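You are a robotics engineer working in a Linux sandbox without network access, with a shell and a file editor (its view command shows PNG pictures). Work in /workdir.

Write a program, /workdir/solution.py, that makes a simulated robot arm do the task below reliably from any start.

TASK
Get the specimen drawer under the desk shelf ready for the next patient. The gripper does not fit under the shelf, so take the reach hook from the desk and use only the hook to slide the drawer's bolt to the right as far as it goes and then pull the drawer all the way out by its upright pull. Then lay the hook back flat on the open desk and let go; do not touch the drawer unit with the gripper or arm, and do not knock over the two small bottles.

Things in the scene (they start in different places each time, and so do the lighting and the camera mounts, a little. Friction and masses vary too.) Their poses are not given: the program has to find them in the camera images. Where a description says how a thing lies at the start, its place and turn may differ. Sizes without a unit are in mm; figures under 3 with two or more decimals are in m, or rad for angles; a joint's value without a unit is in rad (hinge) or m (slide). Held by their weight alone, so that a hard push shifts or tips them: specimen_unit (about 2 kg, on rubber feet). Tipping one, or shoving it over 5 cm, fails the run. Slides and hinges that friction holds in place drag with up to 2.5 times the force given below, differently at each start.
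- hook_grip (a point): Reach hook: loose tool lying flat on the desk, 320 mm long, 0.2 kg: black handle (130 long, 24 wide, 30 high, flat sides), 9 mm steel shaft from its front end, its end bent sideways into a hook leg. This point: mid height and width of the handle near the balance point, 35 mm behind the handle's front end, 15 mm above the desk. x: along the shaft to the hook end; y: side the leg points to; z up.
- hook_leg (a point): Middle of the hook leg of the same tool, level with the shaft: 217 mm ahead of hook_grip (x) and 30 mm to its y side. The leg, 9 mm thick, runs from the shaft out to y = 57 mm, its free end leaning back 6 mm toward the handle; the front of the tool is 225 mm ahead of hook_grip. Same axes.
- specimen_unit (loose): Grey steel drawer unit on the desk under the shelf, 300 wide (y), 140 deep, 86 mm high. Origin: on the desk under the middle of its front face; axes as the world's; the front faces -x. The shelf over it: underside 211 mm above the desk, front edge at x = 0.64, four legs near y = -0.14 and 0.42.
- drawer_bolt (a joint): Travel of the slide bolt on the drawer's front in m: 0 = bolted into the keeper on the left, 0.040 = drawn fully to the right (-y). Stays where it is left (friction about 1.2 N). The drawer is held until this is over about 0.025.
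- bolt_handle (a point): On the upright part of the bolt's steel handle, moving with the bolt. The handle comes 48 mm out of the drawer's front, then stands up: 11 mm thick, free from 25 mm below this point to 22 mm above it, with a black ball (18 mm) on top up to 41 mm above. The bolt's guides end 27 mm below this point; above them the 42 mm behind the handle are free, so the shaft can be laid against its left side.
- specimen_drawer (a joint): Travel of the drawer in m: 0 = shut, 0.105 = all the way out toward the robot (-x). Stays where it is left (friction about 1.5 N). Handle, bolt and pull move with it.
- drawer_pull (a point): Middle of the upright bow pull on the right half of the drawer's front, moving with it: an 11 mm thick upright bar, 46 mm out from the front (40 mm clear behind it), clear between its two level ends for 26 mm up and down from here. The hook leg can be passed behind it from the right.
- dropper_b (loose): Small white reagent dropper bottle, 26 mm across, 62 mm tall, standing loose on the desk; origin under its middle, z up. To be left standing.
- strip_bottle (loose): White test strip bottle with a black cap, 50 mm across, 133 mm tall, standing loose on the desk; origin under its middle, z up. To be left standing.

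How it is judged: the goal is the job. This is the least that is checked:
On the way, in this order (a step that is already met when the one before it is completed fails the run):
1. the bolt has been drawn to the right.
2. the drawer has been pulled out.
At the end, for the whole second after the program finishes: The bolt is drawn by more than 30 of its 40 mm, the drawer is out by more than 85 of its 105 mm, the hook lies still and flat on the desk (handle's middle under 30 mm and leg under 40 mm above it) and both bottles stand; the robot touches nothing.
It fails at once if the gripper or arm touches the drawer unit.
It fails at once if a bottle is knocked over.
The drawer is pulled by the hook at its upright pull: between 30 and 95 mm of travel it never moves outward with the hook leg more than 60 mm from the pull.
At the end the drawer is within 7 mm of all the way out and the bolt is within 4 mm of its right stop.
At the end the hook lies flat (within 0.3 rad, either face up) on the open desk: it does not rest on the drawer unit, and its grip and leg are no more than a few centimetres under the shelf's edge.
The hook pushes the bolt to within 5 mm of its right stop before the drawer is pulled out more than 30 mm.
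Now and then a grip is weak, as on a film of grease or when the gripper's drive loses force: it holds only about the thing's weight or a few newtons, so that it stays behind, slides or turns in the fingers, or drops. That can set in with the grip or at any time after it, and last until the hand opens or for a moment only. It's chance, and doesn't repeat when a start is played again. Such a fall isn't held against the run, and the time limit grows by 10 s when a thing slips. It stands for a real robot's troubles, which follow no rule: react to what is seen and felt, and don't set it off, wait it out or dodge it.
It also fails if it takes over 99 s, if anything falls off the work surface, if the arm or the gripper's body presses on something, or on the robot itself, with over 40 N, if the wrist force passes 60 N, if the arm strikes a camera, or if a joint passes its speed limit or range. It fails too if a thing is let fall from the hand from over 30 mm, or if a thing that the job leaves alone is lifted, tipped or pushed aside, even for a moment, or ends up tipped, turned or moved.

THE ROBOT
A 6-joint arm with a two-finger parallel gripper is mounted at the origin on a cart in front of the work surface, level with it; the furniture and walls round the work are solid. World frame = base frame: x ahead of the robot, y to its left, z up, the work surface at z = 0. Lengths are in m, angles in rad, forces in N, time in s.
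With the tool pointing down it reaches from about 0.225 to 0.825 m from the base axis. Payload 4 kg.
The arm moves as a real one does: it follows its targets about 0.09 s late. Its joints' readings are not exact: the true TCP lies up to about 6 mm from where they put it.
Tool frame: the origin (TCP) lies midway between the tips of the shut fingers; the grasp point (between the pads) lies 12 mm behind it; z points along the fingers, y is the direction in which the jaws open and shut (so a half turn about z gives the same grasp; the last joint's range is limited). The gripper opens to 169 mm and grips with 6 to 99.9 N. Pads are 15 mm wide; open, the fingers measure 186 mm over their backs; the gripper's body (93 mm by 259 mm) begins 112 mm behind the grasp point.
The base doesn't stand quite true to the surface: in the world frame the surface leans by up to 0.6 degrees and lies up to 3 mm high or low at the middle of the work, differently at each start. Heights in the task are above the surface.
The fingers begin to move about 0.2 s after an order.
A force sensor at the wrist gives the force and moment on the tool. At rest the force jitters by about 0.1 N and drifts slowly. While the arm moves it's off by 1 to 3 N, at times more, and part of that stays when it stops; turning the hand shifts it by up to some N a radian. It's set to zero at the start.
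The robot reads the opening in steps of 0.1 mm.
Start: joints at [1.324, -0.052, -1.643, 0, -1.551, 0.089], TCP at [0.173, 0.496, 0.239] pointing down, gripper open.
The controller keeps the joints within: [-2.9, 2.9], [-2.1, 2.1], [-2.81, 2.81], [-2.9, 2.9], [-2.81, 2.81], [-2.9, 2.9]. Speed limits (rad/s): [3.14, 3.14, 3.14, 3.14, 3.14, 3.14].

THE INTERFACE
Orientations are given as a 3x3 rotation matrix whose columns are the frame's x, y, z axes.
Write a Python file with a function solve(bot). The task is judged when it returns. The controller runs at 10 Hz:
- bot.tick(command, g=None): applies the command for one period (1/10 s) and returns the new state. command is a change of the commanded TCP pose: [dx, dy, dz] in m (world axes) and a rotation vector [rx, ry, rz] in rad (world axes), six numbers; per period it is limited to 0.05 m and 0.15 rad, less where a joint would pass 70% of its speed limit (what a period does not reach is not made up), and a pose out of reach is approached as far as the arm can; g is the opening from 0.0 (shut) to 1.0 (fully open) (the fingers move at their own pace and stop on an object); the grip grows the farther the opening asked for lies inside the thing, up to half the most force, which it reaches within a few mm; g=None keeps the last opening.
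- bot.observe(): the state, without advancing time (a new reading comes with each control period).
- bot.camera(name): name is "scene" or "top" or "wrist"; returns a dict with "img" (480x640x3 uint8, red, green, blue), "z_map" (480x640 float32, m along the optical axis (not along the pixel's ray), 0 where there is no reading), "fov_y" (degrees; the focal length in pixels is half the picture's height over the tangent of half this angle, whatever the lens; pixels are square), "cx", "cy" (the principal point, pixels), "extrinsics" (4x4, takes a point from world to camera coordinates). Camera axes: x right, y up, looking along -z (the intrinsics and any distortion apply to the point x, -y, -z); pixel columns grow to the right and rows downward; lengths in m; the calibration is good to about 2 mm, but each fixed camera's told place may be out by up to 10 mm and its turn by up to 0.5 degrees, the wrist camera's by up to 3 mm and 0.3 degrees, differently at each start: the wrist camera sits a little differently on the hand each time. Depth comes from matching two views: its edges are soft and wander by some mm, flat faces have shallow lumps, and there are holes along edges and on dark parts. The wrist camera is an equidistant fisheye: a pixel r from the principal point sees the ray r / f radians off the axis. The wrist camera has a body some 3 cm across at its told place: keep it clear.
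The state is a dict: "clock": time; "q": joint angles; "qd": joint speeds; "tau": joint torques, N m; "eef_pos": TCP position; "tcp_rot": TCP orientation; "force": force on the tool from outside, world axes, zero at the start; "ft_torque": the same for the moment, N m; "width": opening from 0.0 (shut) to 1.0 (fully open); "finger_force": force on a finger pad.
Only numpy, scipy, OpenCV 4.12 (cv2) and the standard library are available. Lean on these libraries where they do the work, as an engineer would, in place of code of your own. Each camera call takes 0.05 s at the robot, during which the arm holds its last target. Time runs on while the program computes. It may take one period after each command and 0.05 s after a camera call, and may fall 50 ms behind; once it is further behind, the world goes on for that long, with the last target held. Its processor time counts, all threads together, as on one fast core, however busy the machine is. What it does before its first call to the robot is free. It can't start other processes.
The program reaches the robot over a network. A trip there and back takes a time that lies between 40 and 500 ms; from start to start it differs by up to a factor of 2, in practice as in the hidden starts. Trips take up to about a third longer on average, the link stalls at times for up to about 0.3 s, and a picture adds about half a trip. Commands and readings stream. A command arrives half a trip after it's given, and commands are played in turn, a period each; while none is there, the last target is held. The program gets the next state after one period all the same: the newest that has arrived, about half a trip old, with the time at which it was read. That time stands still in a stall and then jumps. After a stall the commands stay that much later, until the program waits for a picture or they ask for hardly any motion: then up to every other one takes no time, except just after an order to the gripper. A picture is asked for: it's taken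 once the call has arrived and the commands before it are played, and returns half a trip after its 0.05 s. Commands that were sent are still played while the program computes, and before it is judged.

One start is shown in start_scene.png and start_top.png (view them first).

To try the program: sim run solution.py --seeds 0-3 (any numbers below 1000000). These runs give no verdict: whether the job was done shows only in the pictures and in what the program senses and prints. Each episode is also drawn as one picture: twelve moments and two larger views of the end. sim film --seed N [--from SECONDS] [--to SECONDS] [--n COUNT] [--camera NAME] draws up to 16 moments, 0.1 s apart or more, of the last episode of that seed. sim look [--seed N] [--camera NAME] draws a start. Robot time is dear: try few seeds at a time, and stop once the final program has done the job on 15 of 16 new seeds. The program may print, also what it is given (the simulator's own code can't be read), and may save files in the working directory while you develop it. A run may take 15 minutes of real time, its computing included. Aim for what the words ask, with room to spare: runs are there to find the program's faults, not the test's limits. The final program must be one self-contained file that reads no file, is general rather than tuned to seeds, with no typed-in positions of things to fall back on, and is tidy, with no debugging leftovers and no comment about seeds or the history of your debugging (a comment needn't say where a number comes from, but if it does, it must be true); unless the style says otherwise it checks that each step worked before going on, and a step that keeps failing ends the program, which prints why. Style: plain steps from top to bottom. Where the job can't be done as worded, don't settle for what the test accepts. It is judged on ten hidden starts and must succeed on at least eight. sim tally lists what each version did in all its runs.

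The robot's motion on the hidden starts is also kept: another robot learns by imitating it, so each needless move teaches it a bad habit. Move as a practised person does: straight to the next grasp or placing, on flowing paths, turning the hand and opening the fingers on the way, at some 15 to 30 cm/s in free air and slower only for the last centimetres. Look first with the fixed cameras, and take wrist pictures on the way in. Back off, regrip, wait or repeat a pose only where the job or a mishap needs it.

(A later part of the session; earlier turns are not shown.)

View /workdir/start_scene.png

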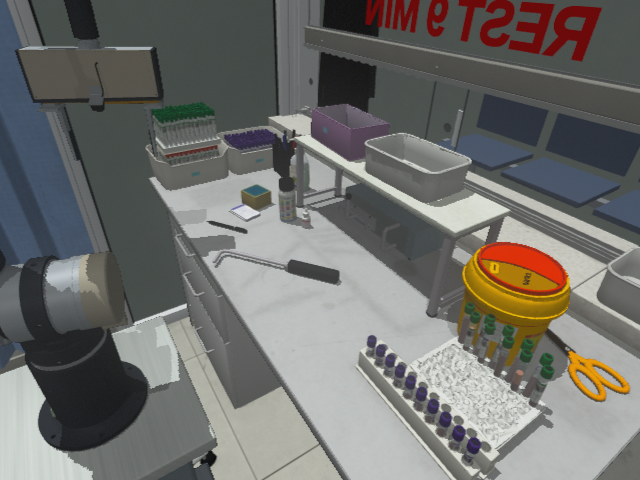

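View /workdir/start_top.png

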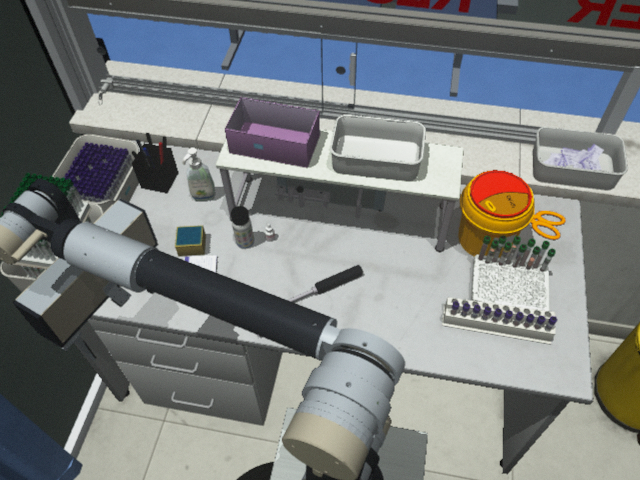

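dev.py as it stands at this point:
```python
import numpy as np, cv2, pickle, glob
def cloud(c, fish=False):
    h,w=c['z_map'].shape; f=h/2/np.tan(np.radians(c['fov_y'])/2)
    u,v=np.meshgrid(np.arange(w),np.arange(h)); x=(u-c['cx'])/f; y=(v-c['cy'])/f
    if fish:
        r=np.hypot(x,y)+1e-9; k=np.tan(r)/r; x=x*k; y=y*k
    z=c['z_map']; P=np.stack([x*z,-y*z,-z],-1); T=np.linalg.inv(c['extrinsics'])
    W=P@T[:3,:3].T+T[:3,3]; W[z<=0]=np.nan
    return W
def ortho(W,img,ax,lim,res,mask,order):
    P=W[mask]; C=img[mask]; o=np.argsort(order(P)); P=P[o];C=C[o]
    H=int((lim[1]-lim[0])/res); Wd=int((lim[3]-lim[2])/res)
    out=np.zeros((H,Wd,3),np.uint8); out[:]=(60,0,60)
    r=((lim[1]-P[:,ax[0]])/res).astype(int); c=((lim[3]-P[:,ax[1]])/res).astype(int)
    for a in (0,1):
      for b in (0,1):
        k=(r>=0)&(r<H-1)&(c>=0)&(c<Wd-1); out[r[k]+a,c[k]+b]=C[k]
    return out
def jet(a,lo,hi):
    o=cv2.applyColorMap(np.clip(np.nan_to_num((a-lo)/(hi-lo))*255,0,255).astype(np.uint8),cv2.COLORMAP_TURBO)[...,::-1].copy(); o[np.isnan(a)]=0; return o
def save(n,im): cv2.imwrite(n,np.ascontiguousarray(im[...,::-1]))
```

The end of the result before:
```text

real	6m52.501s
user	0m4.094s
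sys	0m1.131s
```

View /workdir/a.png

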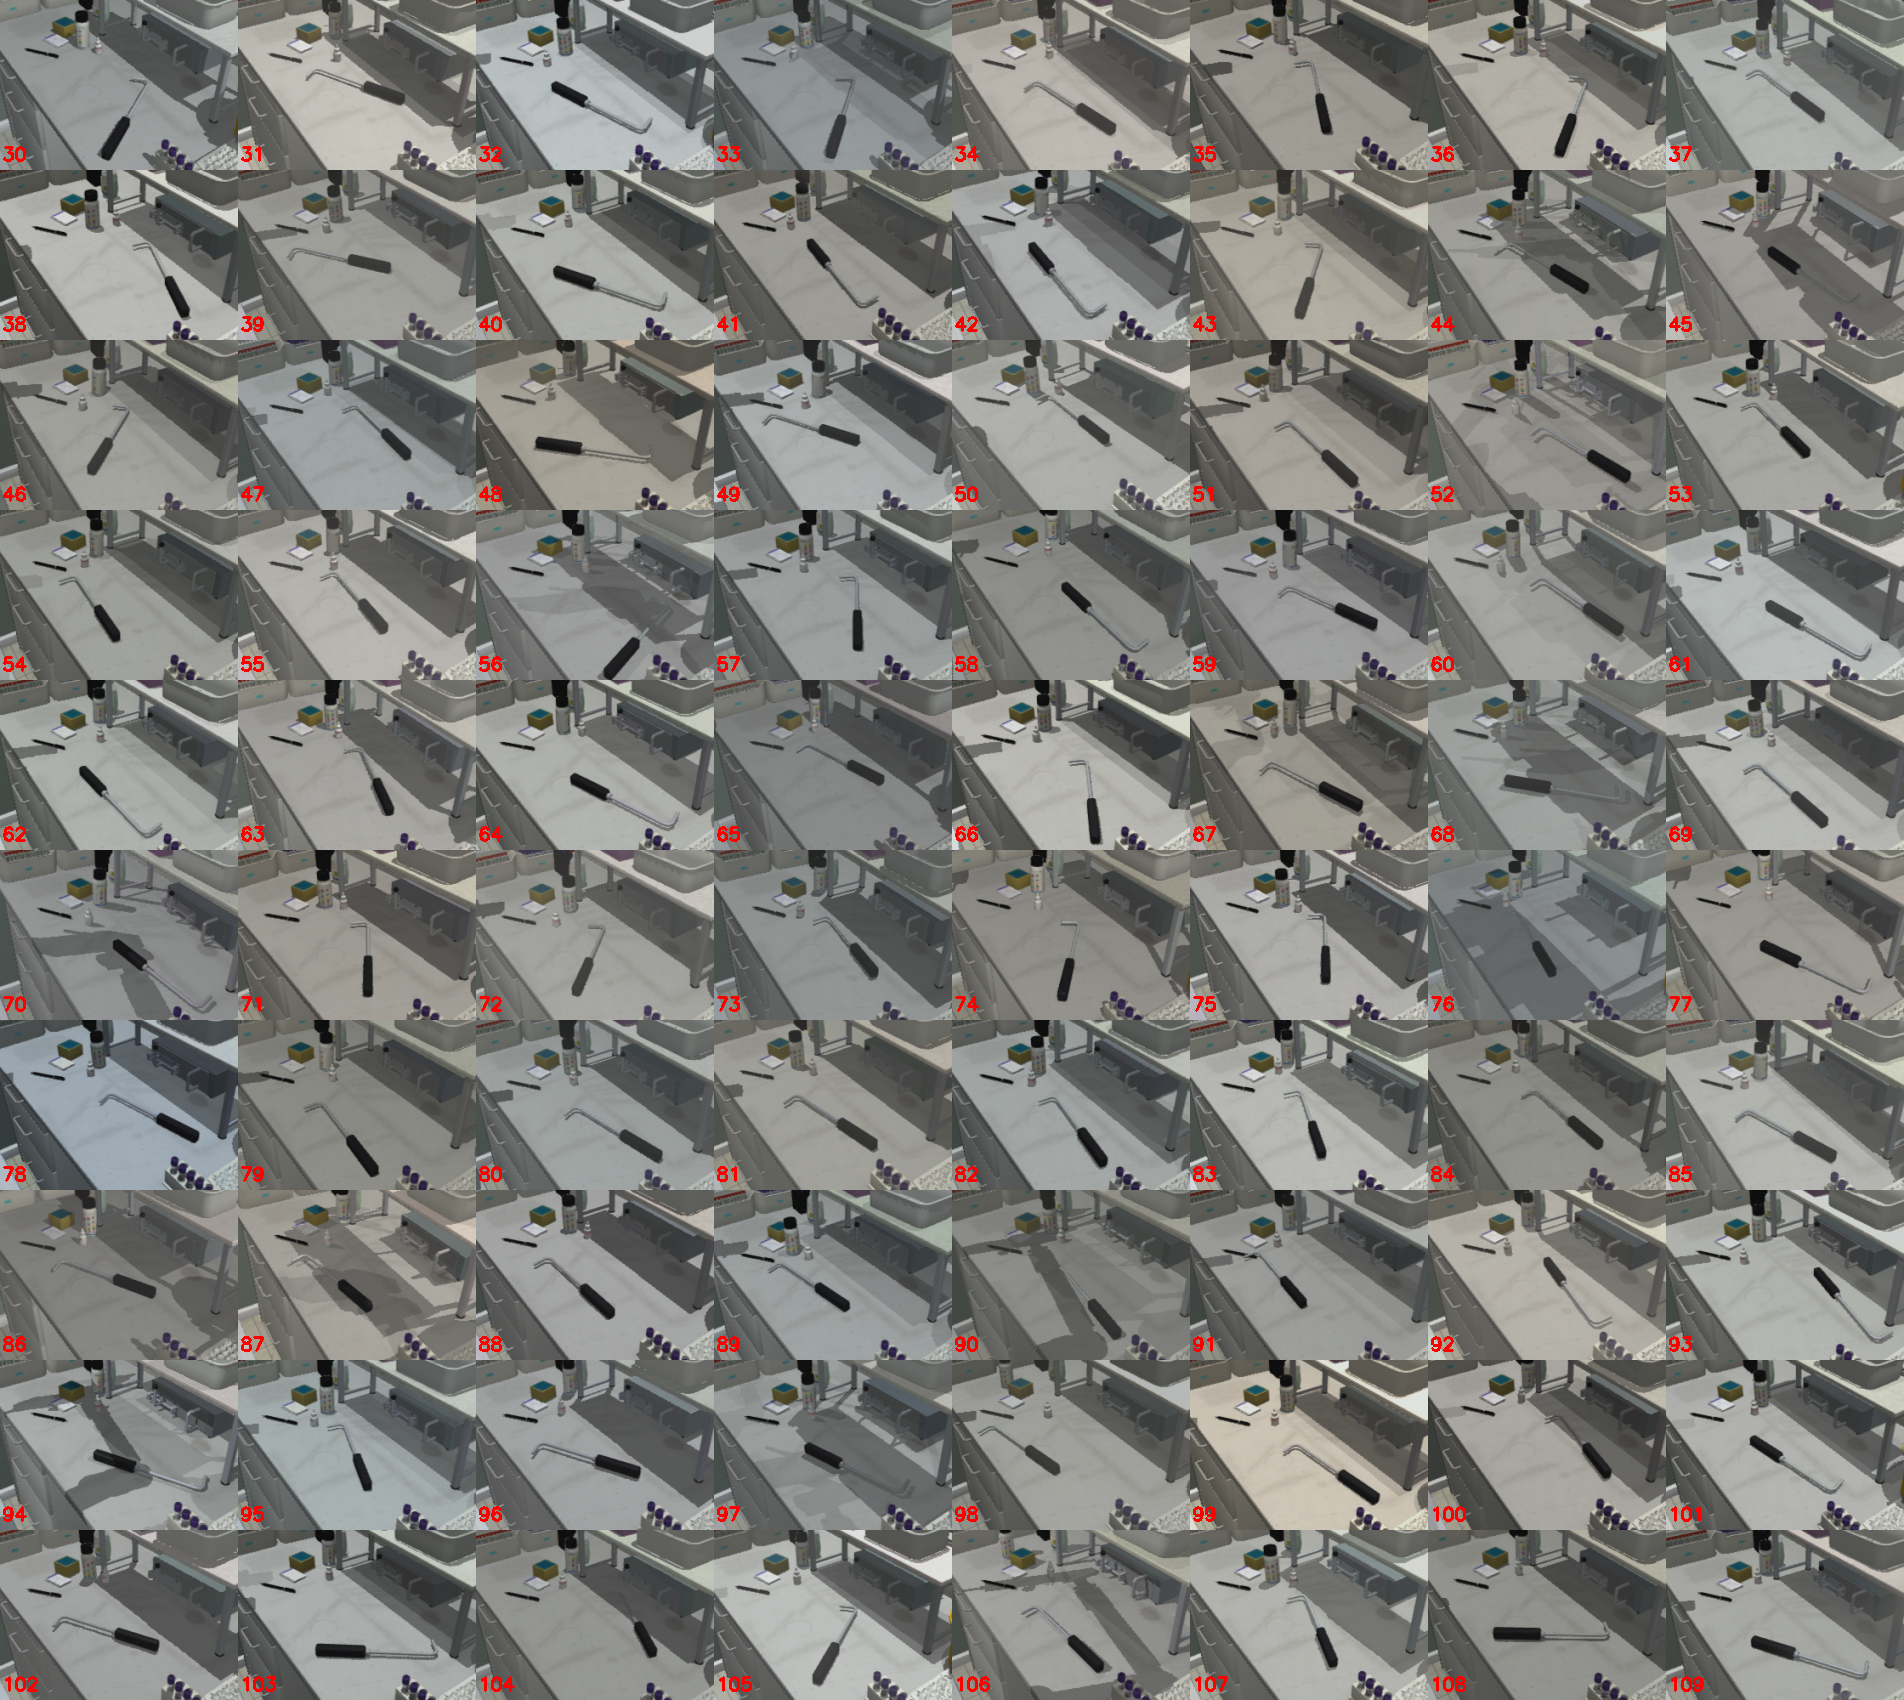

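```bash
cd /workdir; cat > solution.py <<'E'
"""Unbolt and open the specimen drawer with the reach hook, then lay the hook back on the desk.

A pose is [x, y, z, yaw, pitch, roll]. The hand's frame has its origin at the TCP, x toward the
wrist camera and z up along the fingers, so a hook held squarely has the same axes as the hand.
Lengths are in m.
"""
from itertools import product

import cv2
import numpy as np
from scipy import ndimage
from scipy.optimize import least_squares
from scipy.spatial import cKDTree
from scipy.spatial.transform import Rotation

# The robot
PERIOD = 0.1
FULL_OPENING = 0.169
GRASP_OPENING = 0.055
TIP_HEIGHT = 0.006          # fingertips above the desk at a grasp
HAND_TO_TCP = Rotation.from_euler("x", np.pi)
FAST, CAREFUL, SLOW, CREEP = 0.25, 0.07, 0.03, 0.006
TURN_RATE = 1.25
BUMP_FORCE = 12.0

# The hook, in the frame of its grip point
HANDLE_MIDDLE = np.array([-0.030, 0.0, 0.0])
HANDLE_HALF = np.array([0.065, 0.012, 0.015])
ROD_RADIUS = 0.0045
ROD = np.array([[0.035, 0, 0], [0.209, 0, 0], [0.2205, 0.011, 0], [0.2145, 0.0525, 0]])
HOOK_FRONT, LEG_X, LEG_END = 0.225, 0.217, 0.057

# The drawer and the shelf
BOLT_TRAVEL, DRAWER_TRAVEL = 0.040, 0.105
BOLT_HEIGHT, PULL_HEIGHT = 0.069, 0.046
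BOLT_OUT, PULL_OUT = 0.048, 0.046
BAR_RADIUS = 0.0055
SHELF_EDGE, SHELF_UNDERSIDE = 0.64, 0.211
SHELF_MARGIN, CLUTTER_MARGIN = 0.010, 0.025

ATTEMPTS = 4


class Mishap(Exception):
    """A step did not work out; it can be tried again from a fresh look and a fresh grip."""


# ---------------------------------------------------------------- geometry

def rotation(pose):
    return Rotation.from_euler("ZYX", np.asarray(pose)[..., 3:6])


def to_world(poses, points):
    """Points given in a pose's frame, in the world; several poses give one set each."""
    poses = np.asarray(poses)
    return np.asarray(points) @ np.swapaxes(rotation(poses).as_matrix(), -1, -2) + (
        poses[..., None, :3] if poses.ndim > 1 else poses[:3])


def to_local(pose, points):
    return (np.asarray(points) - pose[:3]) @ rotation(pose).as_matrix()


def compose(a, b):
    return np.r_[to_world(a, b[:3]), (rotation(a) * rotation(b)).as_euler("ZYX")]


def inverse(pose):
    return np.r_[to_local(pose, np.zeros(3)), rotation(pose).inv().as_euler("ZYX")]


def shifted(pose, offset):
    return pose + np.r_[offset, 0, 0, 0]


def box_distance(points, middle, half):
    q = np.abs(points - middle) - half
    return np.linalg.norm(np.maximum(q, 0), axis=-1) + np.minimum(q.max(-1), 0)


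def hook_distance(points):
    """Signed distance to the hook's surface of points in the hook's frame."""
    rounding = 0.005
    d = box_distance(points, HANDLE_MIDDLE, HANDLE_HALF - rounding) - rounding
    ferrule = np.maximum(np.hypot(points[:, 1], points[:, 2]) - 0.008, np.abs(points[:, 0] - 0.040) - 0.006)
    for a, b in zip(ROD, ROD[1:]):
        t = np.clip((points - a) @ (b - a) / np.sum((b - a) ** 2), 0, 1)
        d = np.minimum(d, np.linalg.norm(points - a - t[:, None] * (b - a), axis=1) - ROD_RADIUS)
    return np.minimum(d, ferrule)


SHAFT_POINTS = np.linspace([0.05, 0, 0], [0.22, 0, 0], 12)
LEG_POINTS = np.linspace([0.222, 0.014, 0], [0.215, LEG_END, 0], 4)
HOOK_POINTS = np.vstack([SHAFT_POINTS, LEG_POINTS,
                         list(product(np.linspace(-0.095, 0.035, 6), (-0.012, 0.012), [-0.012]))])
BODY_POINTS = np.vstack([
    list(product((-0.047, 0.047), (-0.13, 0.13), np.linspace(0.124, 0.245, 14))),
    list(product((-0.047, 0.047), np.linspace(-0.1, 0.1, 7), [0.124])),
    list(product([0.097], (-0.005, 0.03), (0.206, 0.24)))])


def finger_points(opening):
    return np.array([[0, side * (opening / 2 + 0.006 + 0.06 * z), z]
                     for side in (-1, 1) for z in np.linspace(0, 0.1, 5)])


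def thin_out(points, count):
    return points[::len(points) // count + 1]


# ---------------------------------------------------------------- motion

def durations(poses, speeds):
    steps = np.diff(poses, axis=-2)
    return np.maximum(np.linalg.norm(steps[..., :3], axis=-1) / speeds,
                      np.linalg.norm(steps[..., 3:6], axis=-1) / TURN_RATE) + 1e-6


def trajectory(rows, speeds):
    """One row per control period along a polyline, with its ends eased and its corners rounded."""
    times = np.r_[0, np.cumsum(durations(rows, speeds))]
    window, fine = np.hanning(27), PERIOD / 5
    ticks = np.arange(np.ceil(times[-1] / PERIOD) + 4) * PERIOD - 0.1
    around = ticks[:, None] + (np.arange(27) - 13) * fine
    samples = np.stack([np.interp(around, times, column) @ window / window.sum() for column in rows.T], 1)
    samples[-1] = rows[-1]
    return samples


class Arm:
    """Keeps the commanded hand pose and opening, and the newest state."""

    def __init__(self, bot):
        self.bot = bot
        self.state = bot.observe()
        self.pose = self.measured_pose()
        self.opening = self.width()

    def measured_pose(self):
        turn = Rotation.from_matrix(self.state["tcp_rot"]) * HAND_TO_TCP
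        return np.r_[self.state["eef_pos"], turn.as_euler("ZYX")]

    def width(self):
        return self.state["width"] * FULL_OPENING

    def tick(self, pose=None, opening=None):
        pose = self.pose if pose is None else pose
        command = np.r_[pose[:3] - self.pose[:3], (rotation(pose) * rotation(self.pose).inv()).as_rotvec()]
        order = None
        if opening is not None and abs(opening - self.opening) > 1e-5:
            self.opening, order = opening, float(np.clip(opening / FULL_OPENING, 0, 1))
        self.state = self.bot.tick(command, order)
        self.pose = np.array(pose)

    def move(self, legs, holding=False):
        """Flow through legs of (pose, speed) or (pose, speed, opening); back off from a bump."""
        rows = [np.r_[self.pose, self.opening]]
        for pose, _, *opening in legs:
            rows.append(np.r_[pose, opening or rows[-1][6]])
        samples = trajectory(np.array(rows), np.array([leg[1] for leg in legs]))
        at_rest = self.state["force"]
        for i, row in enumerate(samples):
            self.tick(row[:6], row[6])
            if np.linalg.norm(self.state["force"] - at_rest) > BUMP_FORCE:
                for earlier in samples[max(i - 8, 0):i][::-1]:
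                    self.tick(earlier[:6])
                raise Mishap("bumped into something")
            if holding and self.width() < HANDLE_HALF[1]:
                raise Mishap("the hook is out of the fingers")

    def wait_for(self, condition, seconds):
        for _ in range(round(seconds / PERIOD)):
            if condition():
                return True
            self.tick()
        return condition()

    def picture(self, name):
        shot = self.bot.camera(name)
        self.state = self.bot.observe()
        return View(shot, fisheye=name == "wrist")


# ---------------------------------------------------------------- perception

class View:
    """A picture as world points; `sharp` marks the pixels that are not smeared across a depth edge."""

    def __init__(self, shot, fisheye):
        depth = shot["z_map"]
        self.size = np.array(depth.shape[::-1])
        self.focal = depth.shape[0] / 2 / np.tan(np.radians(shot["fov_y"]) / 2)
        self.centre = np.array([shot["cx"], shot["cy"]])
        self.extrinsics = np.asarray(shot["extrinsics"])
        x, y = np.meshgrid(*[((np.arange(n) - c) / self.focal).astype(np.float32)
                             for n, c in zip(self.size, self.centre)])
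        if fisheye:
            r = np.hypot(x, y) + 1e-6
            stretch = np.tan(r) / r
            x, y = x * stretch, y * stretch
        camera = np.linalg.inv(self.extrinsics).astype(np.float32)
        self.eye = camera[:3, 3]
        self.rays = cv2.transform(cv2.merge([x, -y, -np.ones_like(x)]), camera[:3, :3])
        self.seen = depth > 0
        self.points = self.eye + self.rays * depth[..., None]
        kernel = np.ones((3, 3), np.uint8)
        spread = cv2.dilate(depth, kernel) - cv2.erode(np.where(self.seen, depth, np.float32(9)), kernel)
        self.sharp = self.seen & (spread < 0.022 * depth)
        self.grey = cv2.cvtColor(shot["img"], cv2.COLOR_RGB2GRAY)


def desk_height(desk, points):
    points = np.asarray(points)
    return desk[0] * points[..., 0] + desk[1] * points[..., 1] + desk[2]


def above_desk(desk, points):
    return points[..., 2] - desk_height(desk, points)


def in_workspace(points):
    x, y = points[..., 0], points[..., 1]
    return (x > 0.22) & (x < 0.86) & (y > -0.33) & (y < 0.52)


def find_desk(view):
    """The desk top as z = a x + b y + c."""
    points = view.points[::4, ::4][view.sharp[::4, ::4]]
    points = points[in_workspace(points) & (np.abs(points[:, 2]) < 0.035)].astype(float)
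    if len(points) < 200:
        raise Mishap("cannot see the desk")
    desk = np.array([0, 0, np.median(points[:, 2])])
    for band in (0.012, 0.008, 0.005, 0.004):
        flat = points[np.abs(above_desk(desk, points)) < band]
        desk = np.linalg.lstsq(np.c_[flat[:, :2], np.ones(len(flat))], flat[:, 2], rcond=None)[0]
    return desk


def fit_hook(points, guess):
    """Slide the hook's model along its axis to the best match, then refine its pose."""
    local = to_local(guess, points)
    local = thin_out(local[(np.abs(local[:, 1] - 0.015) < 0.05) & (np.abs(local[:, 2]) < 0.03)
                           & (np.abs(local[:, 0] - 0.06) < 0.25)], 900)
    if len(local) < 40:
        raise Mishap("cannot make out the hook")
    slides = np.arange(-0.06, 0.1, 0.005)
    match = [np.maximum(0, 0.005 - np.abs(hook_distance(local - [s, 0, 0]))).sum() for s in slides]
    change = np.array([slides[np.argmax(match)], 0, 0, 0, 0])

    def misfit(c, some):
        return hook_distance(to_local(np.r_[c, 0], some))

    for band, scale in ((0.015, 0.003), (0.005, 0.001)):
        near = local[np.abs(misfit(change, local)) < band]
        if len(near) < 30:
            raise Mishap("cannot make out the hook")
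        change = least_squares(misfit, change, args=(near,), loss="cauchy", f_scale=scale,
                               x_scale=[1, 1, 1, 8, 8], max_nfev=12).x
    return compose(guess, np.r_[change, 0])


def find_lying_hook(view, desk):
    """The hook on the desk: a black block with a raised rod running out of one end."""
    height = above_desk(desk, view.points)
    inside = view.seen & in_workspace(view.points)
    raised = view.points[inside & view.sharp & (height > 0.009) & (height < 0.06)]
    desk_grey = np.median(view.grey[inside & (np.abs(height) < 0.005)])
    dark = view.grey < 0.6 * desk_grey
    handle = dark & (~view.seen | (inside & (height > 0.012) & (height < 0.045)))
    count, labels, stats, _ = cv2.connectedComponentsWithStats(
        cv2.morphologyEx(handle.astype(np.uint8), cv2.MORPH_OPEN, np.ones((3, 3), np.uint8)))
    tree, best, best_cover = cKDTree(raised), None, 0.5
    for label in np.flatnonzero(stats[1:, cv2.CC_STAT_AREA] > 80) + 1:
        left, top, wide, high, _ = stats[label]
        window = np.s_[top:top + high, left:left + wide]
        blob = labels[window] == label
        rays = view.rays[window][blob]
        filled = view.eye + rays * ((above_desk(desk, view.eye) - 0.024) / np.maximum(-rays[:, 2:], 0.01))
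        flat = np.where(view.seen[window][blob][:, None], view.points[window][blob], filled)[:, :2]
        middle = flat.mean(0)
        spread, axes = np.linalg.eigh(np.cov(flat.T))
        if not (0.014 < np.sqrt(spread[1]) < 0.06 and np.sqrt(spread[0]) < 0.016):
            continue
        for axis, turn, pitch in product((axes[:, 1], -axes[:, 1]), np.linspace(-0.2, 0.2, 11), (0, -0.08)):
            yaw = np.arctan2(axis[1], axis[0]) + turn
            grip = middle + np.array([np.cos(yaw), np.sin(yaw)]) * (np.percentile((flat - middle) @ axis, 98) - 0.035)
            pose = np.r_[grip, desk_height(desk, grip) + HANDLE_HALF[2] - 0.09 * pitch, yaw, pitch, 0]
            gaps = tree.query(to_world(pose, SHAFT_POINTS + [0, 0, 0.003]), distance_upper_bound=0.015)[0]
            cover = np.mean(np.maximum(0, 1 - gaps / 0.015))
            if cover > best_cover:
                best, best_cover = pose, cover
    if best is None:
        raise Mishap("cannot find the hook")
    return fit_hook(raised, best)


def find_hook_in_hand(view, desk, hand):
    """The hook's pose in the hand's frame, from the rod that runs out between the fingers."""
    points = view.points[view.sharp & (above_desk(desk, view.points) > 0.009)]
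    local = to_local(hand, points)
    x, y, z = local.T
    local = local[(x > 0.014) & (x < 0.24) & (np.abs(y) < 0.015 + 0.6 * x) & (z < 0.04 + 0.5 * x) & (z < 0.1)]
    ahead = thin_out(local[local[:, 0] > 0.045], 400)
    if len(ahead) < 40:
        raise Mishap("the hook is not in the hand")
    a, b = ahead[np.random.default_rng(0).integers(len(ahead), size=(2, 400))]
    apart = b[:, 0] - a[:, 0] > 0.03
    a, slope = a[apart], (b - a)[apart] / (b - a)[apart, :1]
    start = a - slope * a[:, :1]
    off_line = np.linalg.norm(start[:, None] + slope[:, None] * ahead[:, :1] - ahead, axis=2)
    support = np.maximum(0, 0.006 - off_line).sum(1) * (np.abs(start[:, 1]) < 0.025) * (np.abs(start[:, 2] - 0.01) < 0.035)
    if not support.any():
        raise Mishap("the hook is not in the hand")
    start, slope = start[np.argmax(support)], slope[np.argmax(support)]
    return fit_hook(local, np.r_[start - [0, 0, 0.004], np.arctan(slope[1]), -np.arctan(slope[2]), 0])


def find_drawer_front(view, desk):
    """A frame on the drawer's front (x into the drawer), and a slice of the points at bar height in it."""
    height = above_desk(desk, view.points)
    points = view.points[view.seen & in_workspace(view.points) & (view.points[..., 0] > SHELF_EDGE - 0.08)
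                         & (height > 0.050) & (height < 0.068)].astype(float)
    if len(points) < 100:
        raise Mishap("cannot see the drawer")
    counts, edges = np.histogram(points[:, 0], np.arange(0.55, 0.87, 0.004))
    line = np.array([0, edges[np.argmax(ndimage.uniform_filter1d(counts, 3))] + 0.002])
    for band in (0.012, 0.007, 0.004):
        face = points[np.abs(np.polyval(line, points[:, 1]) - points[:, 0]) < band]
        line = np.polyfit(face[:, 1], face[:, 0], 1)
    y = np.median(face[:, 1])
    front = np.array([np.polyval(line, y), y, 0, -np.arctan(line[0]), 0, 0])
    return front, to_local(front, points)


def find_bars(view, desk):
    """The pull's pose (x into the drawer) and how far to its left the bolt's handle stands."""
    front, local = find_drawer_front(view, desk)
    proud = local[(local[:, 0] < -0.040) & (local[:, 0] > -0.062) & (np.abs(local[:, 1]) < 0.2)]
    proud = proud[np.argsort(proud[:, 1])]
    groups = [g for g in np.split(proud, np.flatnonzero(np.diff(proud[:, 1]) > 0.008) + 1)
              if len(g) >= 15 and np.ptp(g[:, 1]) < 0.03]
    eye = to_local(front, view.eye)
    bars = []
    for group in groups:
        distance = np.linalg.norm((group - eye)[:, :2], axis=1)
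        nearest = group[distance <= np.median(distance)].mean(0)
        sight = (nearest - eye)[:2]
        bars.append(nearest[:2] + 0.8 * BAR_RADIUS * sight / np.linalg.norm(sight))
    for pull, bolt in zip(bars, bars[1:]):
        if 0.09 < bolt[1] - pull[1] < 0.18:
            place = to_world(front, [-PULL_OUT, pull[1], 0])
            return np.r_[place[:2], desk_height(desk, place), front[3:]], bolt[1] - pull[1]
    raise Mishap("cannot make out the bolt and the pull")


def find_clutter(view, desk, hook):
    """Points on everything but the hook that stands on the desk; z is the height above it."""
    points = view.points[view.sharp & in_workspace(view.points)]
    height = above_desk(desk, points)
    standing = (height > 0.013) & (height < 0.19) & (np.linalg.norm(points - view.eye, axis=1) > 0.27)
    points = thin_out(points[standing], 15000)
    points = points[hook_distance(to_local(hook, points)) > 0.016]
    return np.c_[points[:, :2], above_desk(desk, points)]


class World:
    """What is known of the desk, the hook and the drawer."""

    CELL, CORNER, SHAPE = 0.007, np.array([0.22, -0.33, 0.0]), (92, 122, 28)

    def __init__(self):
        self.desk = self.desk_edge = self.clutter = self.distances = None
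        self.hook = None            # where it lies, or was last known to be
        self.in_hand = None         # its pose in the hand's frame while it is held
        self.drawer_front = None    # rough, for aiming the wrist camera
        self.pull = self.pull_shut = None
        self.bolt = self.bolt_shut = None   # the handle's distance to the left of the pull

    def map_clutter(self, points):
        """Distances to the clutter, taking all the space under a seen point as filled."""
        cells = np.round((points - self.CORNER) / self.CELL).astype(int)
        cells = cells[np.all((cells >= 0) & (cells < self.SHAPE), axis=1)]
        filled = np.zeros(self.SHAPE, bool)
        filled[tuple(cells.T)] = True
        filled = np.logical_or.accumulate(filled[..., ::-1], axis=2)[..., ::-1]
        self.distances = ndimage.distance_transform_edt(~filled, sampling=self.CELL)

    def clutter_gap(self, points):
        """The least distance from each set of points to the clutter and to the drawer's fittings."""
        level = np.concatenate([points[..., :2], above_desk(self.desk, points)[..., None]], -1)
        cells = np.clip(np.round((level - self.CORNER) / self.CELL).astype(int), 0, np.array(self.SHAPE) - 1)
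        gap = self.distances[cells[..., 0], cells[..., 1], cells[..., 2]] + np.maximum(0, level[..., 2] - 0.19)
        drawer = box_distance(to_local(self.pull, points), [0.07, 0.1, 0.05], [0.077, 0.107, 0.06])
        return np.minimum(gap, drawer).min(-1)

    def crowding(self, hands, opening, in_hand=None):
        """For each hand pose, by how much the hand and what it holds come too close to things."""
        points = np.vstack([BODY_POINTS[::2], finger_points(opening)]
                           + ([] if in_hand is None else [to_world(in_hand, HOOK_POINTS)]))
        return (2 * np.maximum(0, SHELF_MARGIN - shelf_gap(hands))
                + np.maximum(0, CLUTTER_MARGIN - self.clutter_gap(to_world(hands, points))))

    def hand_for(self, hook):
        return compose(hook, inverse(self.in_hand))

    def at_drawer(self, x, y, z, yaw=0.0):
        """The hand pose that puts the front of the shaft at a place measured from the pull's foot."""
        tip = compose(self.pull, np.array([x, y, z, yaw, 0, 0]))
        return self.hand_for(compose(tip, np.array([-HOOK_FRONT, 0, 0, 0, 0, 0])))


def shelf_gap(hands):
    points = to_world(hands, BODY_POINTS)
    return box_distance(points, [SHELF_EDGE + 0.2, 0, SHELF_UNDERSIDE + 0.055], [0.2, 1, 0.055]).min(-1)


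# ---------------------------------------------------------------- planning

def route(world, start, goal, opening):
    """Legs from start to goal: straight if there is room, else the best way by one via pose."""
    def crowding(vias):
        paths = np.concatenate([np.linspace(start, vias, 11, axis=1), np.linspace(vias, goal, 11, axis=1)], 1)
        close = world.crowding(paths.reshape(-1, 6), opening, world.in_hand).reshape(len(vias), -1)
        return close, paths

    middle = (start + goal) / 2
    close, _ = crowding(middle[None])
    if close.max() <= max(close[0, 0], close[0, -1]) and close[0, 3:-3].max() == 0:
        return [(goal, FAST)]
    vias = np.array([np.r_[middle[0] + dx, middle[1] + dy, max(middle[2], goal[2]),
                           start[3:] + share * (goal[3:] - start[3:])]
                     for dx, dy, share in product((0, -0.03, -0.06, -0.1), np.linspace(-0.15, 0.15, 7), (0.15, 0.5, 0.85))])
    vias = vias[vias[:, 0] >= min(0.34, middle[0])]
    close, paths = crowding(vias)
    length = np.linalg.norm(np.diff(paths[..., :3], axis=1), axis=2).sum(1)
    cost = durations(paths, FAST).sum(1) + 3 * length + 150 * close.max(1) + 150 * close.mean(1)
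    return [(vias[np.argmin(cost)], FAST), (goal, FAST)]


def plan_look(world, start):
    """A hand pose on the way to the hook from which the wrist camera sees both it and the drawer."""
    camera = np.array([0.079, 0.0125, 0.223, 0, 0.233, 0])
    goal = shifted(world.hook, [0, 0, 0.04])
    front = world.drawer_front
    targets = np.vstack([to_world(world.hook, [[-0.01, 0, 0.015], [HOOK_FRONT, 0, 0], [LEG_X, LEG_END, 0]]),
                         to_world(front, list(product((-0.05, 0), (-0.11, 0.11), [0.065])))])
    turns = [(Rotation.from_euler("y", -tilt) * Rotation.from_euler("z", yaw)).as_euler("ZYX")
             for tilt, yaw in product((0.15, 0.3, 0.45, 0.6), np.linspace(-1.8, 1.8, 13))]
    places = product((0.36, 0.40, 0.44, 0.48), np.linspace(-0.12, 0.28, 11), (0.14, 0.18, 0.22))
    hands = np.array([np.r_[place, turn] for place, turn in product(places, turns)])
    local = np.einsum("nji,nkj->nki", rotation(hands).as_matrix(), targets - hands[:, None, :3])
    up, left, back = np.moveaxis(to_local(camera, local), -1, 0)
    radial = np.hypot(up, left)
    angle = np.arctan2(radial, -back) / radial
    hidden = (np.maximum(0, np.abs(left * angle) - 0.76) + np.maximum(0, up * angle - 0.57)
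              + np.maximum(0, -up * angle - np.where(np.abs(left * angle) < 0.2, 0.25, 0.03))).sum(1)
    paths = np.stack(np.broadcast_arrays(start, hands, goal), 1)
    cost = durations(paths, FAST).sum(1) + 40 * hidden + 3 * hands[:, 2]
    best = hands[np.argsort(cost)[:200]]
    return best[np.argmax(shelf_gap(best) > 0.03)]


def square_grasp(world, hook):
    return compose(hook, np.array([0, 0, TIP_HEIGHT - HANDLE_HALF[2], 0, 0, 0]))


def plan_draw(world):
    """For a hook too near the shelf for the hand's body: rows of (pose, opening) along which the far
    finger, put down behind the handle, draws it out while the hand comes square over it."""
    hook = world.hook
    grasp = square_grasp(world, hook)
    side = -np.sign(np.sin(hook[3]))
    outward = rotation(hook).apply([0, -side, 0])

    def drawn_to(slant):
        direction = Rotation.from_euler("z", slant).apply(outward)
        ends = grasp + np.outer(np.arange(0.005, 0.2, 0.005), np.r_[direction, 0, 0, 0])
        end = ends[np.argmax(shelf_gap(ends) > SHELF_MARGIN + 0.012)]
        close = world.crowding(np.linspace(grasp, end, 5)[2:], GRASP_OPENING, compose(inverse(grasp), hook))
        return close[-1] + 0.02 * abs(slant), end

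    end = min((drawn_to(slant) for slant in (0, -0.3, 0.3, -0.5, 0.5)), key=lambda option: option[0])[1]
    options = []
    share = np.linspace(0, 1, 7)
    for turn, lean, opening in product(np.linspace(-1, 1, 11), (0, 0.2, 0.35, 0.5), (0.07, 0.1, 0.135, 0.168)):
        gap = 0.008 + (0.0075 + 0.026 * np.tan(lean)) * abs(np.sin(turn))
        if opening * np.cos(turn) < 2 * (HANDLE_HALF[1] + gap) + 0.01:
            continue
        finger = np.linspace(grasp[:3] - outward * (HANDLE_HALF[1] + gap), end[:3] - outward * HANDLE_HALF[1], 7)
        left = 1 - share ** 2
        hands = np.c_[finger, hook[3] + turn * left, -np.sign(np.cos(hook[3] + turn)) * lean * left, 0 * share]
        hands[:, 2] += 0.008 * np.sin(lean * left)
        openings = 0.036 + (opening - 0.036) * (1 - share if turn == 0 else left)
        hands[:, :3] -= side * rotation(hands).apply([0, 1, 0]) * openings[:, None] / 2
        close = max(world.crowding(hands[i:i + 1], openings[i])[0] for i in (0, 2, 4))
        options.append((300 * close + abs(turn) + lean + opening, np.c_[hands, openings]))
    return min(options, key=lambda option: option[0])[1]


def way_out(world, hand):
    """Legs that take the hook's front clear of the bolt and the pull, if it is among them."""
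    hook = to_local(world.pull, to_world(compose(hand, world.in_hand), [[HOOK_FRONT, 0, 0], [LEG_X, LEG_END, 0]]))
    tip, leg_end = hook
    if hook[:, 0].max() < -0.02 or not -0.15 < tip[1] < 0.25:
        return []
    legs = []
    for bar in (0.0, world.bolt):
        if tip[1] < bar < leg_end[1] + 0.012 and leg_end[0] > 0:
            hand = shifted(hand, rotation(world.pull).apply([0, bar - 0.016 - leg_end[1], 0]))
            legs.append((hand, CAREFUL * 1.5))
    hand = shifted(hand, rotation(world.pull).apply([-0.032 - hook[:, 0].max(), 0, 0]))
    return legs + [(hand, CAREFUL * 2)]


def plan_rest(world, hand):
    """The nearest pose in which the hook lies clear of everything on the open desk."""
    now = compose(hand, world.in_hand)
    poses = np.array([[now[0] + dx, now[1] + dy, 0, now[3] + turn, 0, 0] for dx, dy, turn in
                      product(np.arange(-0.06, 0.07, 0.015), np.arange(-0.09, 0.1, 0.03), np.arange(-0.9, 1, 0.15))])
    poses[:, 2] = desk_height(world.desk, poses) + HANDLE_HALF[2]
    x = to_world(poses, HOOK_POINTS)[..., 0]
    outside = (np.maximum(0, world.desk_edge + 0.005 - x.min(1))
               + np.maximum(0, x.max(1) - min(SHELF_EDGE, world.pull[0]) + 0.02))
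    close = world.crowding(poses, GRASP_OPENING, np.zeros(6))
    effort = np.linalg.norm(poses[:, :2] - now[:2], axis=1) + 0.1 * np.abs(poses[:, 3] - now[3])
    return poses[np.argmin(effort + 20 * (outside + close))]


# ---------------------------------------------------------------- steps

def survey(arm, world):
    """From a fixed camera: the desk, the clutter and roughly where the hook and the drawer are."""
    for name in ("scene", "top"):
        view = arm.picture(name)
        try:
            desk = find_desk(view)
            hook = find_lying_hook(view, desk)
            break
        except Mishap:
            if name == "top":
                raise
    if world.clutter is None:
        world.desk, world.clutter = desk, find_clutter(view, desk, hook)
        world.drawer_front = find_drawer_front(view, desk)[0]
        top = view.points[view.sharp & (np.abs(above_desk(desk, view.points)) < 0.004)]
        world.desk_edge = np.percentile(top[in_workspace(top) & (np.abs(top[:, 1] - 0.1) < 0.2) & (top[:, 0] > 0.25), 0], 0.5)
    world.hook = hook


def look(arm, world):
    """From the wrist camera, in the arm's own coordinates: the desk, the hook, the pull and the bolt."""
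    goal = plan_look(world, arm.pose)
    legs = [(goal, FAST, FULL_OPENING)]
    if arm.pose[2] < 0.1:
        clear = compose(arm.pose, np.array([0, 0, 0.04, 0, 0, 0]))
        legs = [(clear, FAST / 2)] + route(world, clear, goal, GRASP_OPENING)[:-1] + legs
    arm.move(legs)
    view = arm.picture("wrist")
    arm.pose = arm.measured_pose()
    desk = find_desk(view)
    hook = find_lying_hook(view, desk)
    world.pull, world.bolt = find_bars(view, desk)
    world.drawer_front = compose(world.pull, np.array([PULL_OUT, 0.075, 0, 0, 0, 0]))
    if world.pull_shut is None:
        world.pull_shut, world.bolt_shut = world.pull, world.bolt
        offset = np.r_[np.clip((hook - world.hook)[:2], -0.02, 0.02), 0]
        world.desk_edge += offset[0]
        world.map_clutter(np.vstack([world.clutter + offset, find_clutter(view, desk, hook)]))
    world.desk, world.hook = desk, hook
    if abs(hook[4]) < 0.025:
        world.hook = np.r_[hook[:2], desk_height(desk, hook) + HANDLE_HALF[2], hook[3], 0, 0]


def reach_down(arm, world, pose, opening):
    """Legs that bring the open fingers over a pose on the desk and down to it."""
    over = compose(pose, np.array([0, 0, 0.042, 0, 0, 0]))
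    return route(world, arm.pose, over, opening)[:-1] + [(over, FAST, opening), (pose, CAREFUL)]


def pick_up(arm, world):
    """Grip the handle squarely at its balance point."""
    grasp = square_grasp(world, world.hook)
    if shelf_gap(grasp) >= SHELF_MARGIN:
        arm.move(reach_down(arm, world, grasp, GRASP_OPENING))
    else:
        draw = plan_draw(world)
        if shelf_gap(draw[:, :6]).min() < 0.002:
            raise Mishap("the hook lies too far under the shelf to be reached")
        arm.move(reach_down(arm, world, draw[0, :6], draw[0, 6]))
        arm.move([(row[:6], CAREFUL, row[6]) for row in draw[1:]])
        view = arm.picture("wrist")
        hook = compose(arm.pose, find_hook_in_hand(view, world.desk, arm.measured_pose()))
        print("drawn", (hook - arm.pose).round(4))
        world.hook = np.r_[hook[:2], desk_height(world.desk, hook) + HANDLE_HALF[2], hook[3], 0, 0]
        arm.move([(square_grasp(world, world.hook), CAREFUL)])
    arm.tick(opening=0.0)
    arm.wait_for(lambda: arm.state["finger_force"] > 5 and arm.width() < 0.028 or arm.width() < 0.01, 2.0)
    if not 0.02 < arm.width() < 0.028:
        raise Mishap("the fingers did not close on the handle")
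    world.in_hand = compose(inverse(arm.pose), world.hook)


def check_grip(arm, world):
    """Measure how the hook sits in the hand; return how far its front has moved since last known."""
    view = arm.picture("wrist")
    if arm.width() < HANDLE_HALF[1]:
        raise Mishap("the hook is out of the fingers")
    before, world.in_hand = world.in_hand, find_hook_in_hand(view, world.desk, arm.measured_pose())
    print("in hand", world.in_hand.round(4), round(arm.width(), 4))
    return np.linalg.norm(np.subtract(*[to_world(pose, [HOOK_FRONT, 0, 0]) for pose in (before, world.in_hand)]))


def carry_to(arm, world, goal):
    """Carry the hook to a pose in front of the drawer and check that it is still held as it was."""
    legs, start = [], arm.pose
    if above_desk(world.desk, start) < 0.025:
        start = shifted(start, [0, 0, 0.018])
        legs = [(start, CAREFUL * 1.5)]
    legs += way_out(world, start)
    legs += route(world, legs[-1][0] if legs else start, goal, arm.width())
    arm.move(legs, holding=True)
    if check_grip(arm, world) > 0.012:
        raise Mishap("the hook has slipped in the fingers")


def drive_to_stop(arm, end, speed, load, rise):
    """Drive a slide in a straight line to its stop, which is expected with the hand at `end`.

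    `load` gives the force against the motion. The stop is felt as a rise above the sliding force.
    Returns how far past `end` it was felt, or None.
    """
    start = arm.pose
    length = np.linalg.norm((end - start)[:3])
    along = (end - start) / length
    marks = np.array([0, max(length - 0.005, 0.001), length + 0.014])
    loads = []
    for pose in trajectory(start + np.outer(marks, along), np.array([speed, CREEP])):
        arm.tick(pose)
        if arm.width() < HANDLE_HALF[1]:
            raise Mishap("the hook is out of the fingers")
        past = (arm.measured_pose() - end)[:3] @ along[:3]
        loads.append((past, load()))
        sliding = [force for place, force in loads if -0.025 < place < -0.008]
        limit = min(np.median(sliding), 4.0) + rise if sliding and past > -0.008 else 4.0 + 1.5 * rise
        if loads[-1][1] > limit:
            print("stop", round(past, 4), np.round(loads[-1][1], 2), np.round(limit, 2))
            return past
    return None


def draw_bolt(arm, world):
    """Lay the shaft against the left of the bolt's handle and push it to its right stop."""
    beside, depth = world.bolt + 0.024, PULL_OUT - 0.016
    yaws = (0.0, 0.1, 0.2)
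    room = [world.crowding(world.at_drawer(-0.034, beside, BOLT_HEIGHT, yaw)[None], arm.width(), world.in_hand)[0]
            for yaw in yaws]
    yaw = yaws[np.argmin(np.round(room, 3))]
    carry_to(arm, world, world.at_drawer(-0.034, beside, BOLT_HEIGHT, yaw))
    beside, at_stop = np.array([beside, world.bolt_shut - BOLT_TRAVEL + BAR_RADIUS + ROD_RADIUS]) + depth * np.tan(yaw)
    free = arm.state["ft_torque"][2]
    arm.move([(world.at_drawer(depth, beside, BOLT_HEIGHT, yaw), CAREFUL)], holding=True)
    lever = HOOK_FRONT - depth
    past = drive_to_stop(arm, world.at_drawer(depth, at_stop, BOLT_HEIGHT, yaw), 0.05,
                         lambda: (arm.state["ft_torque"][2] - free) / lever, rise=1.5)
    arm.move([(world.at_drawer(depth, at_stop + 0.012, BOLT_HEIGHT, yaw), CAREFUL)], holding=True)
    if past is None or past < -0.008:
        raise Mishap("the bolt did not come to its stop")
    world.bolt = world.bolt_shut - BOLT_TRAVEL


def pull_drawer(arm, world):
    """Pass the leg behind the pull from the right and draw the drawer out to its stop."""
    beside, hooked = -LEG_END - 0.020, -0.022
    behind = PULL_OUT - 0.013
    carry_to(arm, world, world.at_drawer(-0.034, beside, PULL_HEIGHT))
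    free = arm.state["force"]
    arm.move([(world.at_drawer(behind, beside, PULL_HEIGHT), CAREFUL * 1.5),
              (world.at_drawer(behind, hooked, PULL_HEIGHT), CAREFUL)], holding=True)
    remaining = DRAWER_TRAVEL + to_local(world.pull_shut, world.pull[:3])[0]
    touching = BAR_RADIUS + ROD_RADIUS + HOOK_FRONT - LEG_X - 0.002
    inward = rotation(world.pull).apply([1, 0, 0])
    past = drive_to_stop(arm, world.at_drawer(touching - remaining, hooked, PULL_HEIGHT), CAREFUL,
                         lambda: (arm.state["force"] - free) @ inward, rise=3.0)
    if past is None or past < -0.008:
        arm.move([(shifted(arm.pose, inward * 0.006), CAREFUL)], holding=True)
        raise Mishap("the drawer did not come to its stop")
    world.pull = shifted(world.pull, -inward * (remaining + past))
    arm.move([(world.at_drawer(touching + 0.012, hooked, PULL_HEIGHT), CAREFUL)], holding=True)


def lay_down(arm, world):
    """Take the hook clear of the drawer, lower it onto the open desk and let go."""
    legs = way_out(world, arm.pose)
    start = legs[-1][0] if legs else arm.pose
    world.hook = plan_rest(world, start)
    x, y, z, yaw, pitch, _ = world.in_hand
    down = compose(world.hook, inverse(np.array([x, y, z + x * np.tan(pitch), yaw, 0, 0])))
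    down[2] = max(down[2] + 0.001, desk_height(world.desk, down) + 0.004)
    over = shifted(down, [0, 0, 0.014])
    legs += route(world, start, over, arm.width())
    arm.move(legs + [(shifted(down, [0, 0, 0.006]), SLOW, arm.opening), (down, SLOW / 2)], holding=True)
    let_go(arm, world)


def let_go(arm, world):
    world.in_hand = None
    arm.tick(opening=GRASP_OPENING)
    arm.wait_for(lambda: arm.width() > 0.035, 2.0)


def confirm(arm, world):
    """Lift the hand away and see that the hook lies flat, the bolt is drawn and the drawer is out."""
    look(arm, world)
    drawn, out = world.bolt_shut - world.bolt, -to_local(world.pull_shut, world.pull[:3])[0]
    print(f"seen at the end: bolt drawn {1000 * drawn:.0f} mm, drawer out {1000 * out:.0f} mm")


def recover(arm, world):
    """Put the hook down if it is still held, open the hand and find everything again."""
    if world.in_hand is not None:
        world.hook = compose(arm.pose, world.in_hand)
        try:
            check_grip(arm, world)
            lay_down(arm, world)
        except Mishap as mishap:
            print("while putting the hook down:", mishap)
            world.hook = compose(arm.pose, world.in_hand)
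    let_go(arm, world)
    try:
        look(arm, world)
    except Mishap:
        survey(arm, world)
        look(arm, world)


def solve(bot):
    arm, world = Arm(bot), World()
    try:
        survey(arm, world)
        look(arm, world)
        for step in (draw_bolt, pull_drawer, lay_down):
            for _ in range(ATTEMPTS):
                try:
                    if world.in_hand is None:
                        pick_up(arm, world)
                    step(arm, world)
                    break
                except Mishap as mishap:
                    print(f"{step.__name__}: {mishap}")
                    recover(arm, world)
            else:
                raise Mishap(f"{step.__name__} keeps failing")
        confirm(arm, world)
    except Mishap as mishap:
        print("stopping:", mishap)
E
cat > off.py <<'E'
from dev import *
import solution as S, time, sys
np.set_printoptions(precision=4,suppress=True,linewidth=200)
def T(n,f,*a):
    t=time.process_time()
    try: r=f(*a)
    except S.Mishap as e: r='MISHAP %s'%e
    print('  ',n,'%.0fms'%(1000*(time.process_time()-t)), r if n not in('view','x') else ''); return r
if __name__=='__main__':
  for f in sorted(glob.glob('data/c*')):
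    d=pickle.load(open(f,'rb')); print(f)
    for n in ('scene','top'):
        v=S.View(d[n],False); k=S.find_desk(v); T(n,S.find_lying_hook,v,k); T('front',lambda:S.find_drawer_front(v,k)[0])
  for f in sorted(glob.glob('data/e*')):
    p,log=pickle.load(open(f,'rb')); print(f)
    for n in ('look','hover'):
        v=T('view',S.View,p[n],True); k=T('desk',S.find_desk,v); h=T(n,S.find_lying_hook,v,k); T('bars',S.find_bars,v,k)
    for n in ('pre','grasp','lift','front'):
        v=S.View(p[n],True); s=p[n]['s']; hand=np.r_[s['eef_pos'],(S.Rotation.from_matrix(s['tcp_rot'])*S.HAND_TO_TCP).as_euler('ZYX')]
        r=T(n,S.find_hook_in_hand,v,k,hand); print('      ',S.compose(hand,r))
E
OMP_NUM_THREADS=1 OPENBLAS_NUM_THREADS=1 python3 off.py
```

```text
data/c0_874.pkl
   scene 153ms [0.4928 0.1018 0.0132 1.0739 0.     0.    ]
   front 9ms [ 0.7622  0.0988  0.     -0.0077  0.      0.    ]
   top 428ms [ 0.5914 -0.2387  0.0214 -2.4926 -0.0255 -0.0066]
   front 10ms [ 0.744   0.1001  0.     -0.0065  0.      0.    ]
data/c1_872.pkl
   scene 154ms [ 0.4237  0.0386  0.0126  0.3859 -0.     -0.    ]
   front 10ms [ 0.7577  0.1488  0.     -0.0111  0.      0.    ]
   top 402ms [ 0.6258 -0.2367  0.0321 -2.6614 -0.0266  0.0004]
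   front 8ms [ 0.7642  0.1459  0.     -0.0014  0.      0.    ]
data/c2_876.pkl
   scene 251ms [ 0.4608  0.0596  0.0078  0.8653 -0.0118  0.    ]
   front 10ms [0.7503 0.1006 0.     0.0085 0.     0.    ]
   top 323ms [ 0.6252 -0.2439  0.0295 -2.6534 -0.0361  0.0022]
   front 9ms [ 0.7454  0.1063  0.     -0.0014  0.      0.    ]
data/c3_870.pkl
   scene 186ms [ 0.4417  0.0412  0.0196  1.1659 -0.0003  0.    ]
   front 10ms [0.769  0.1689 0.     0.0106 0.     0.    ]
   top 346ms [ 0.5953 -0.2607  0.0269 -2.7385 -0.0376  0.006 ]
   front 8ms [ 0.7694  0.1717  0.     -0.0097  0.      0.    ]
data/c4_909.pkl
   scene 170ms [0.5134 0.0279 0.0189 2.0735 0.     0.    ]
   front 9ms [0.7572 0.0837 0.     0.0093 0.     0.    ]
   top 381ms [ 0.589  -0.2533  0.0163 -2.714  -0.0427  0.0034]
   front 10ms [ 0.7547  0.0879  0.     -0.0187  0.      0.    ]
data/c5_912.pkl
   scene 239ms [ 0.5125  0.1054  0.0117  2.1717 -0.0209  0.    ]
   front 8ms [0.7517 0.0799 0.     0.006  0.     0.    ]
   top 409ms [ 0.621  -0.2495  0.0104 -2.6116 -0.0099  0.0029]
   front 10ms [0.7548 0.1215 0.     0.0207 0.     0.    ]
data/e1286.pkl
   view 21ms 
   desk 5ms [0.0037 0.0048 0.0078]
   look 69ms [ 0.4402  0.0398  0.0246  1.1959  0.     -0.    ]
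   bars 10ms (array([0.7195, 0.1073, 0.011 , 0.0102, 0.    , 0.    ]), np.float64(0.1520635676585323))
   view 14ms 
   desk 5ms [0.0039 0.006  0.006 ]
   hover 68ms [ 0.4403  0.0404  0.023   1.1971 -0.      0.    ]
   bars 8ms MISHAP cannot see the drawer
   pre 66ms [-0.017  -0.0029  0.0038 -0.027  -0.0035  0.0001]
       [ 0.4429  0.0404  0.0222  1.1854 -0.0071 -0.0032]
   grasp 67ms [-0.017  -0.0001  0.0039 -0.     -0.0025 -0.    ]
       [ 0.4403  0.041   0.0222  1.2119 -0.006  -0.0035]
   lift 62ms [-0.0168 -0.0009  0.0026  0.0032 -0.0084 -0.    ]
       [ 0.4309  0.0408  0.0648  1.2149 -0.0115 -0.0032]
   front 68ms [-0.0171 -0.0004  0.0042  0.0056 -0.0074  0.    ]
       [ 0.4242  0.0994  0.0766  0.0049 -0.0109 -0.0033]
data/e1289.pkl
   view 15ms 
   desk 5ms [ 0.0119  0.0047 -0.0048]
   look 174ms [ 0.4278  0.0319  0.0151  0.3888 -0.0096  0.    ]
   bars 10ms MISHAP cannot make out the bolt and the pull
   view 13ms 
   desk 6ms [ 0.0104  0.0037 -0.0044]
   hover 87ms [ 0.4239  0.032   0.0152  0.3708 -0.      0.    ]
   bars 6ms MISHAP cannot see the drawer
   pre 68ms [-0.0075  0.0004  0.008   0.0047 -0.0123 -0.    ]
       [ 0.4252  0.0326  0.0148  0.3817 -0.0111 -0.0035]
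   grasp 59ms [-0.0076  0.0001  0.0081 -0.0009 -0.012  -0.    ]
       [ 0.4252  0.0322  0.0148  0.3749 -0.0108 -0.0035]
   lift 83ms [-0.0074  0.0003  0.0076 -0.0042 -0.015  -0.0001]
       [ 0.4152  0.0325  0.0584  0.3725 -0.0136 -0.0037]
   front 72ms [-0.0076 -0.0001  0.0079  0.0012 -0.0153 -0.    ]
       [ 0.4336  0.0989  0.0687  0.0015 -0.014  -0.0039]
```

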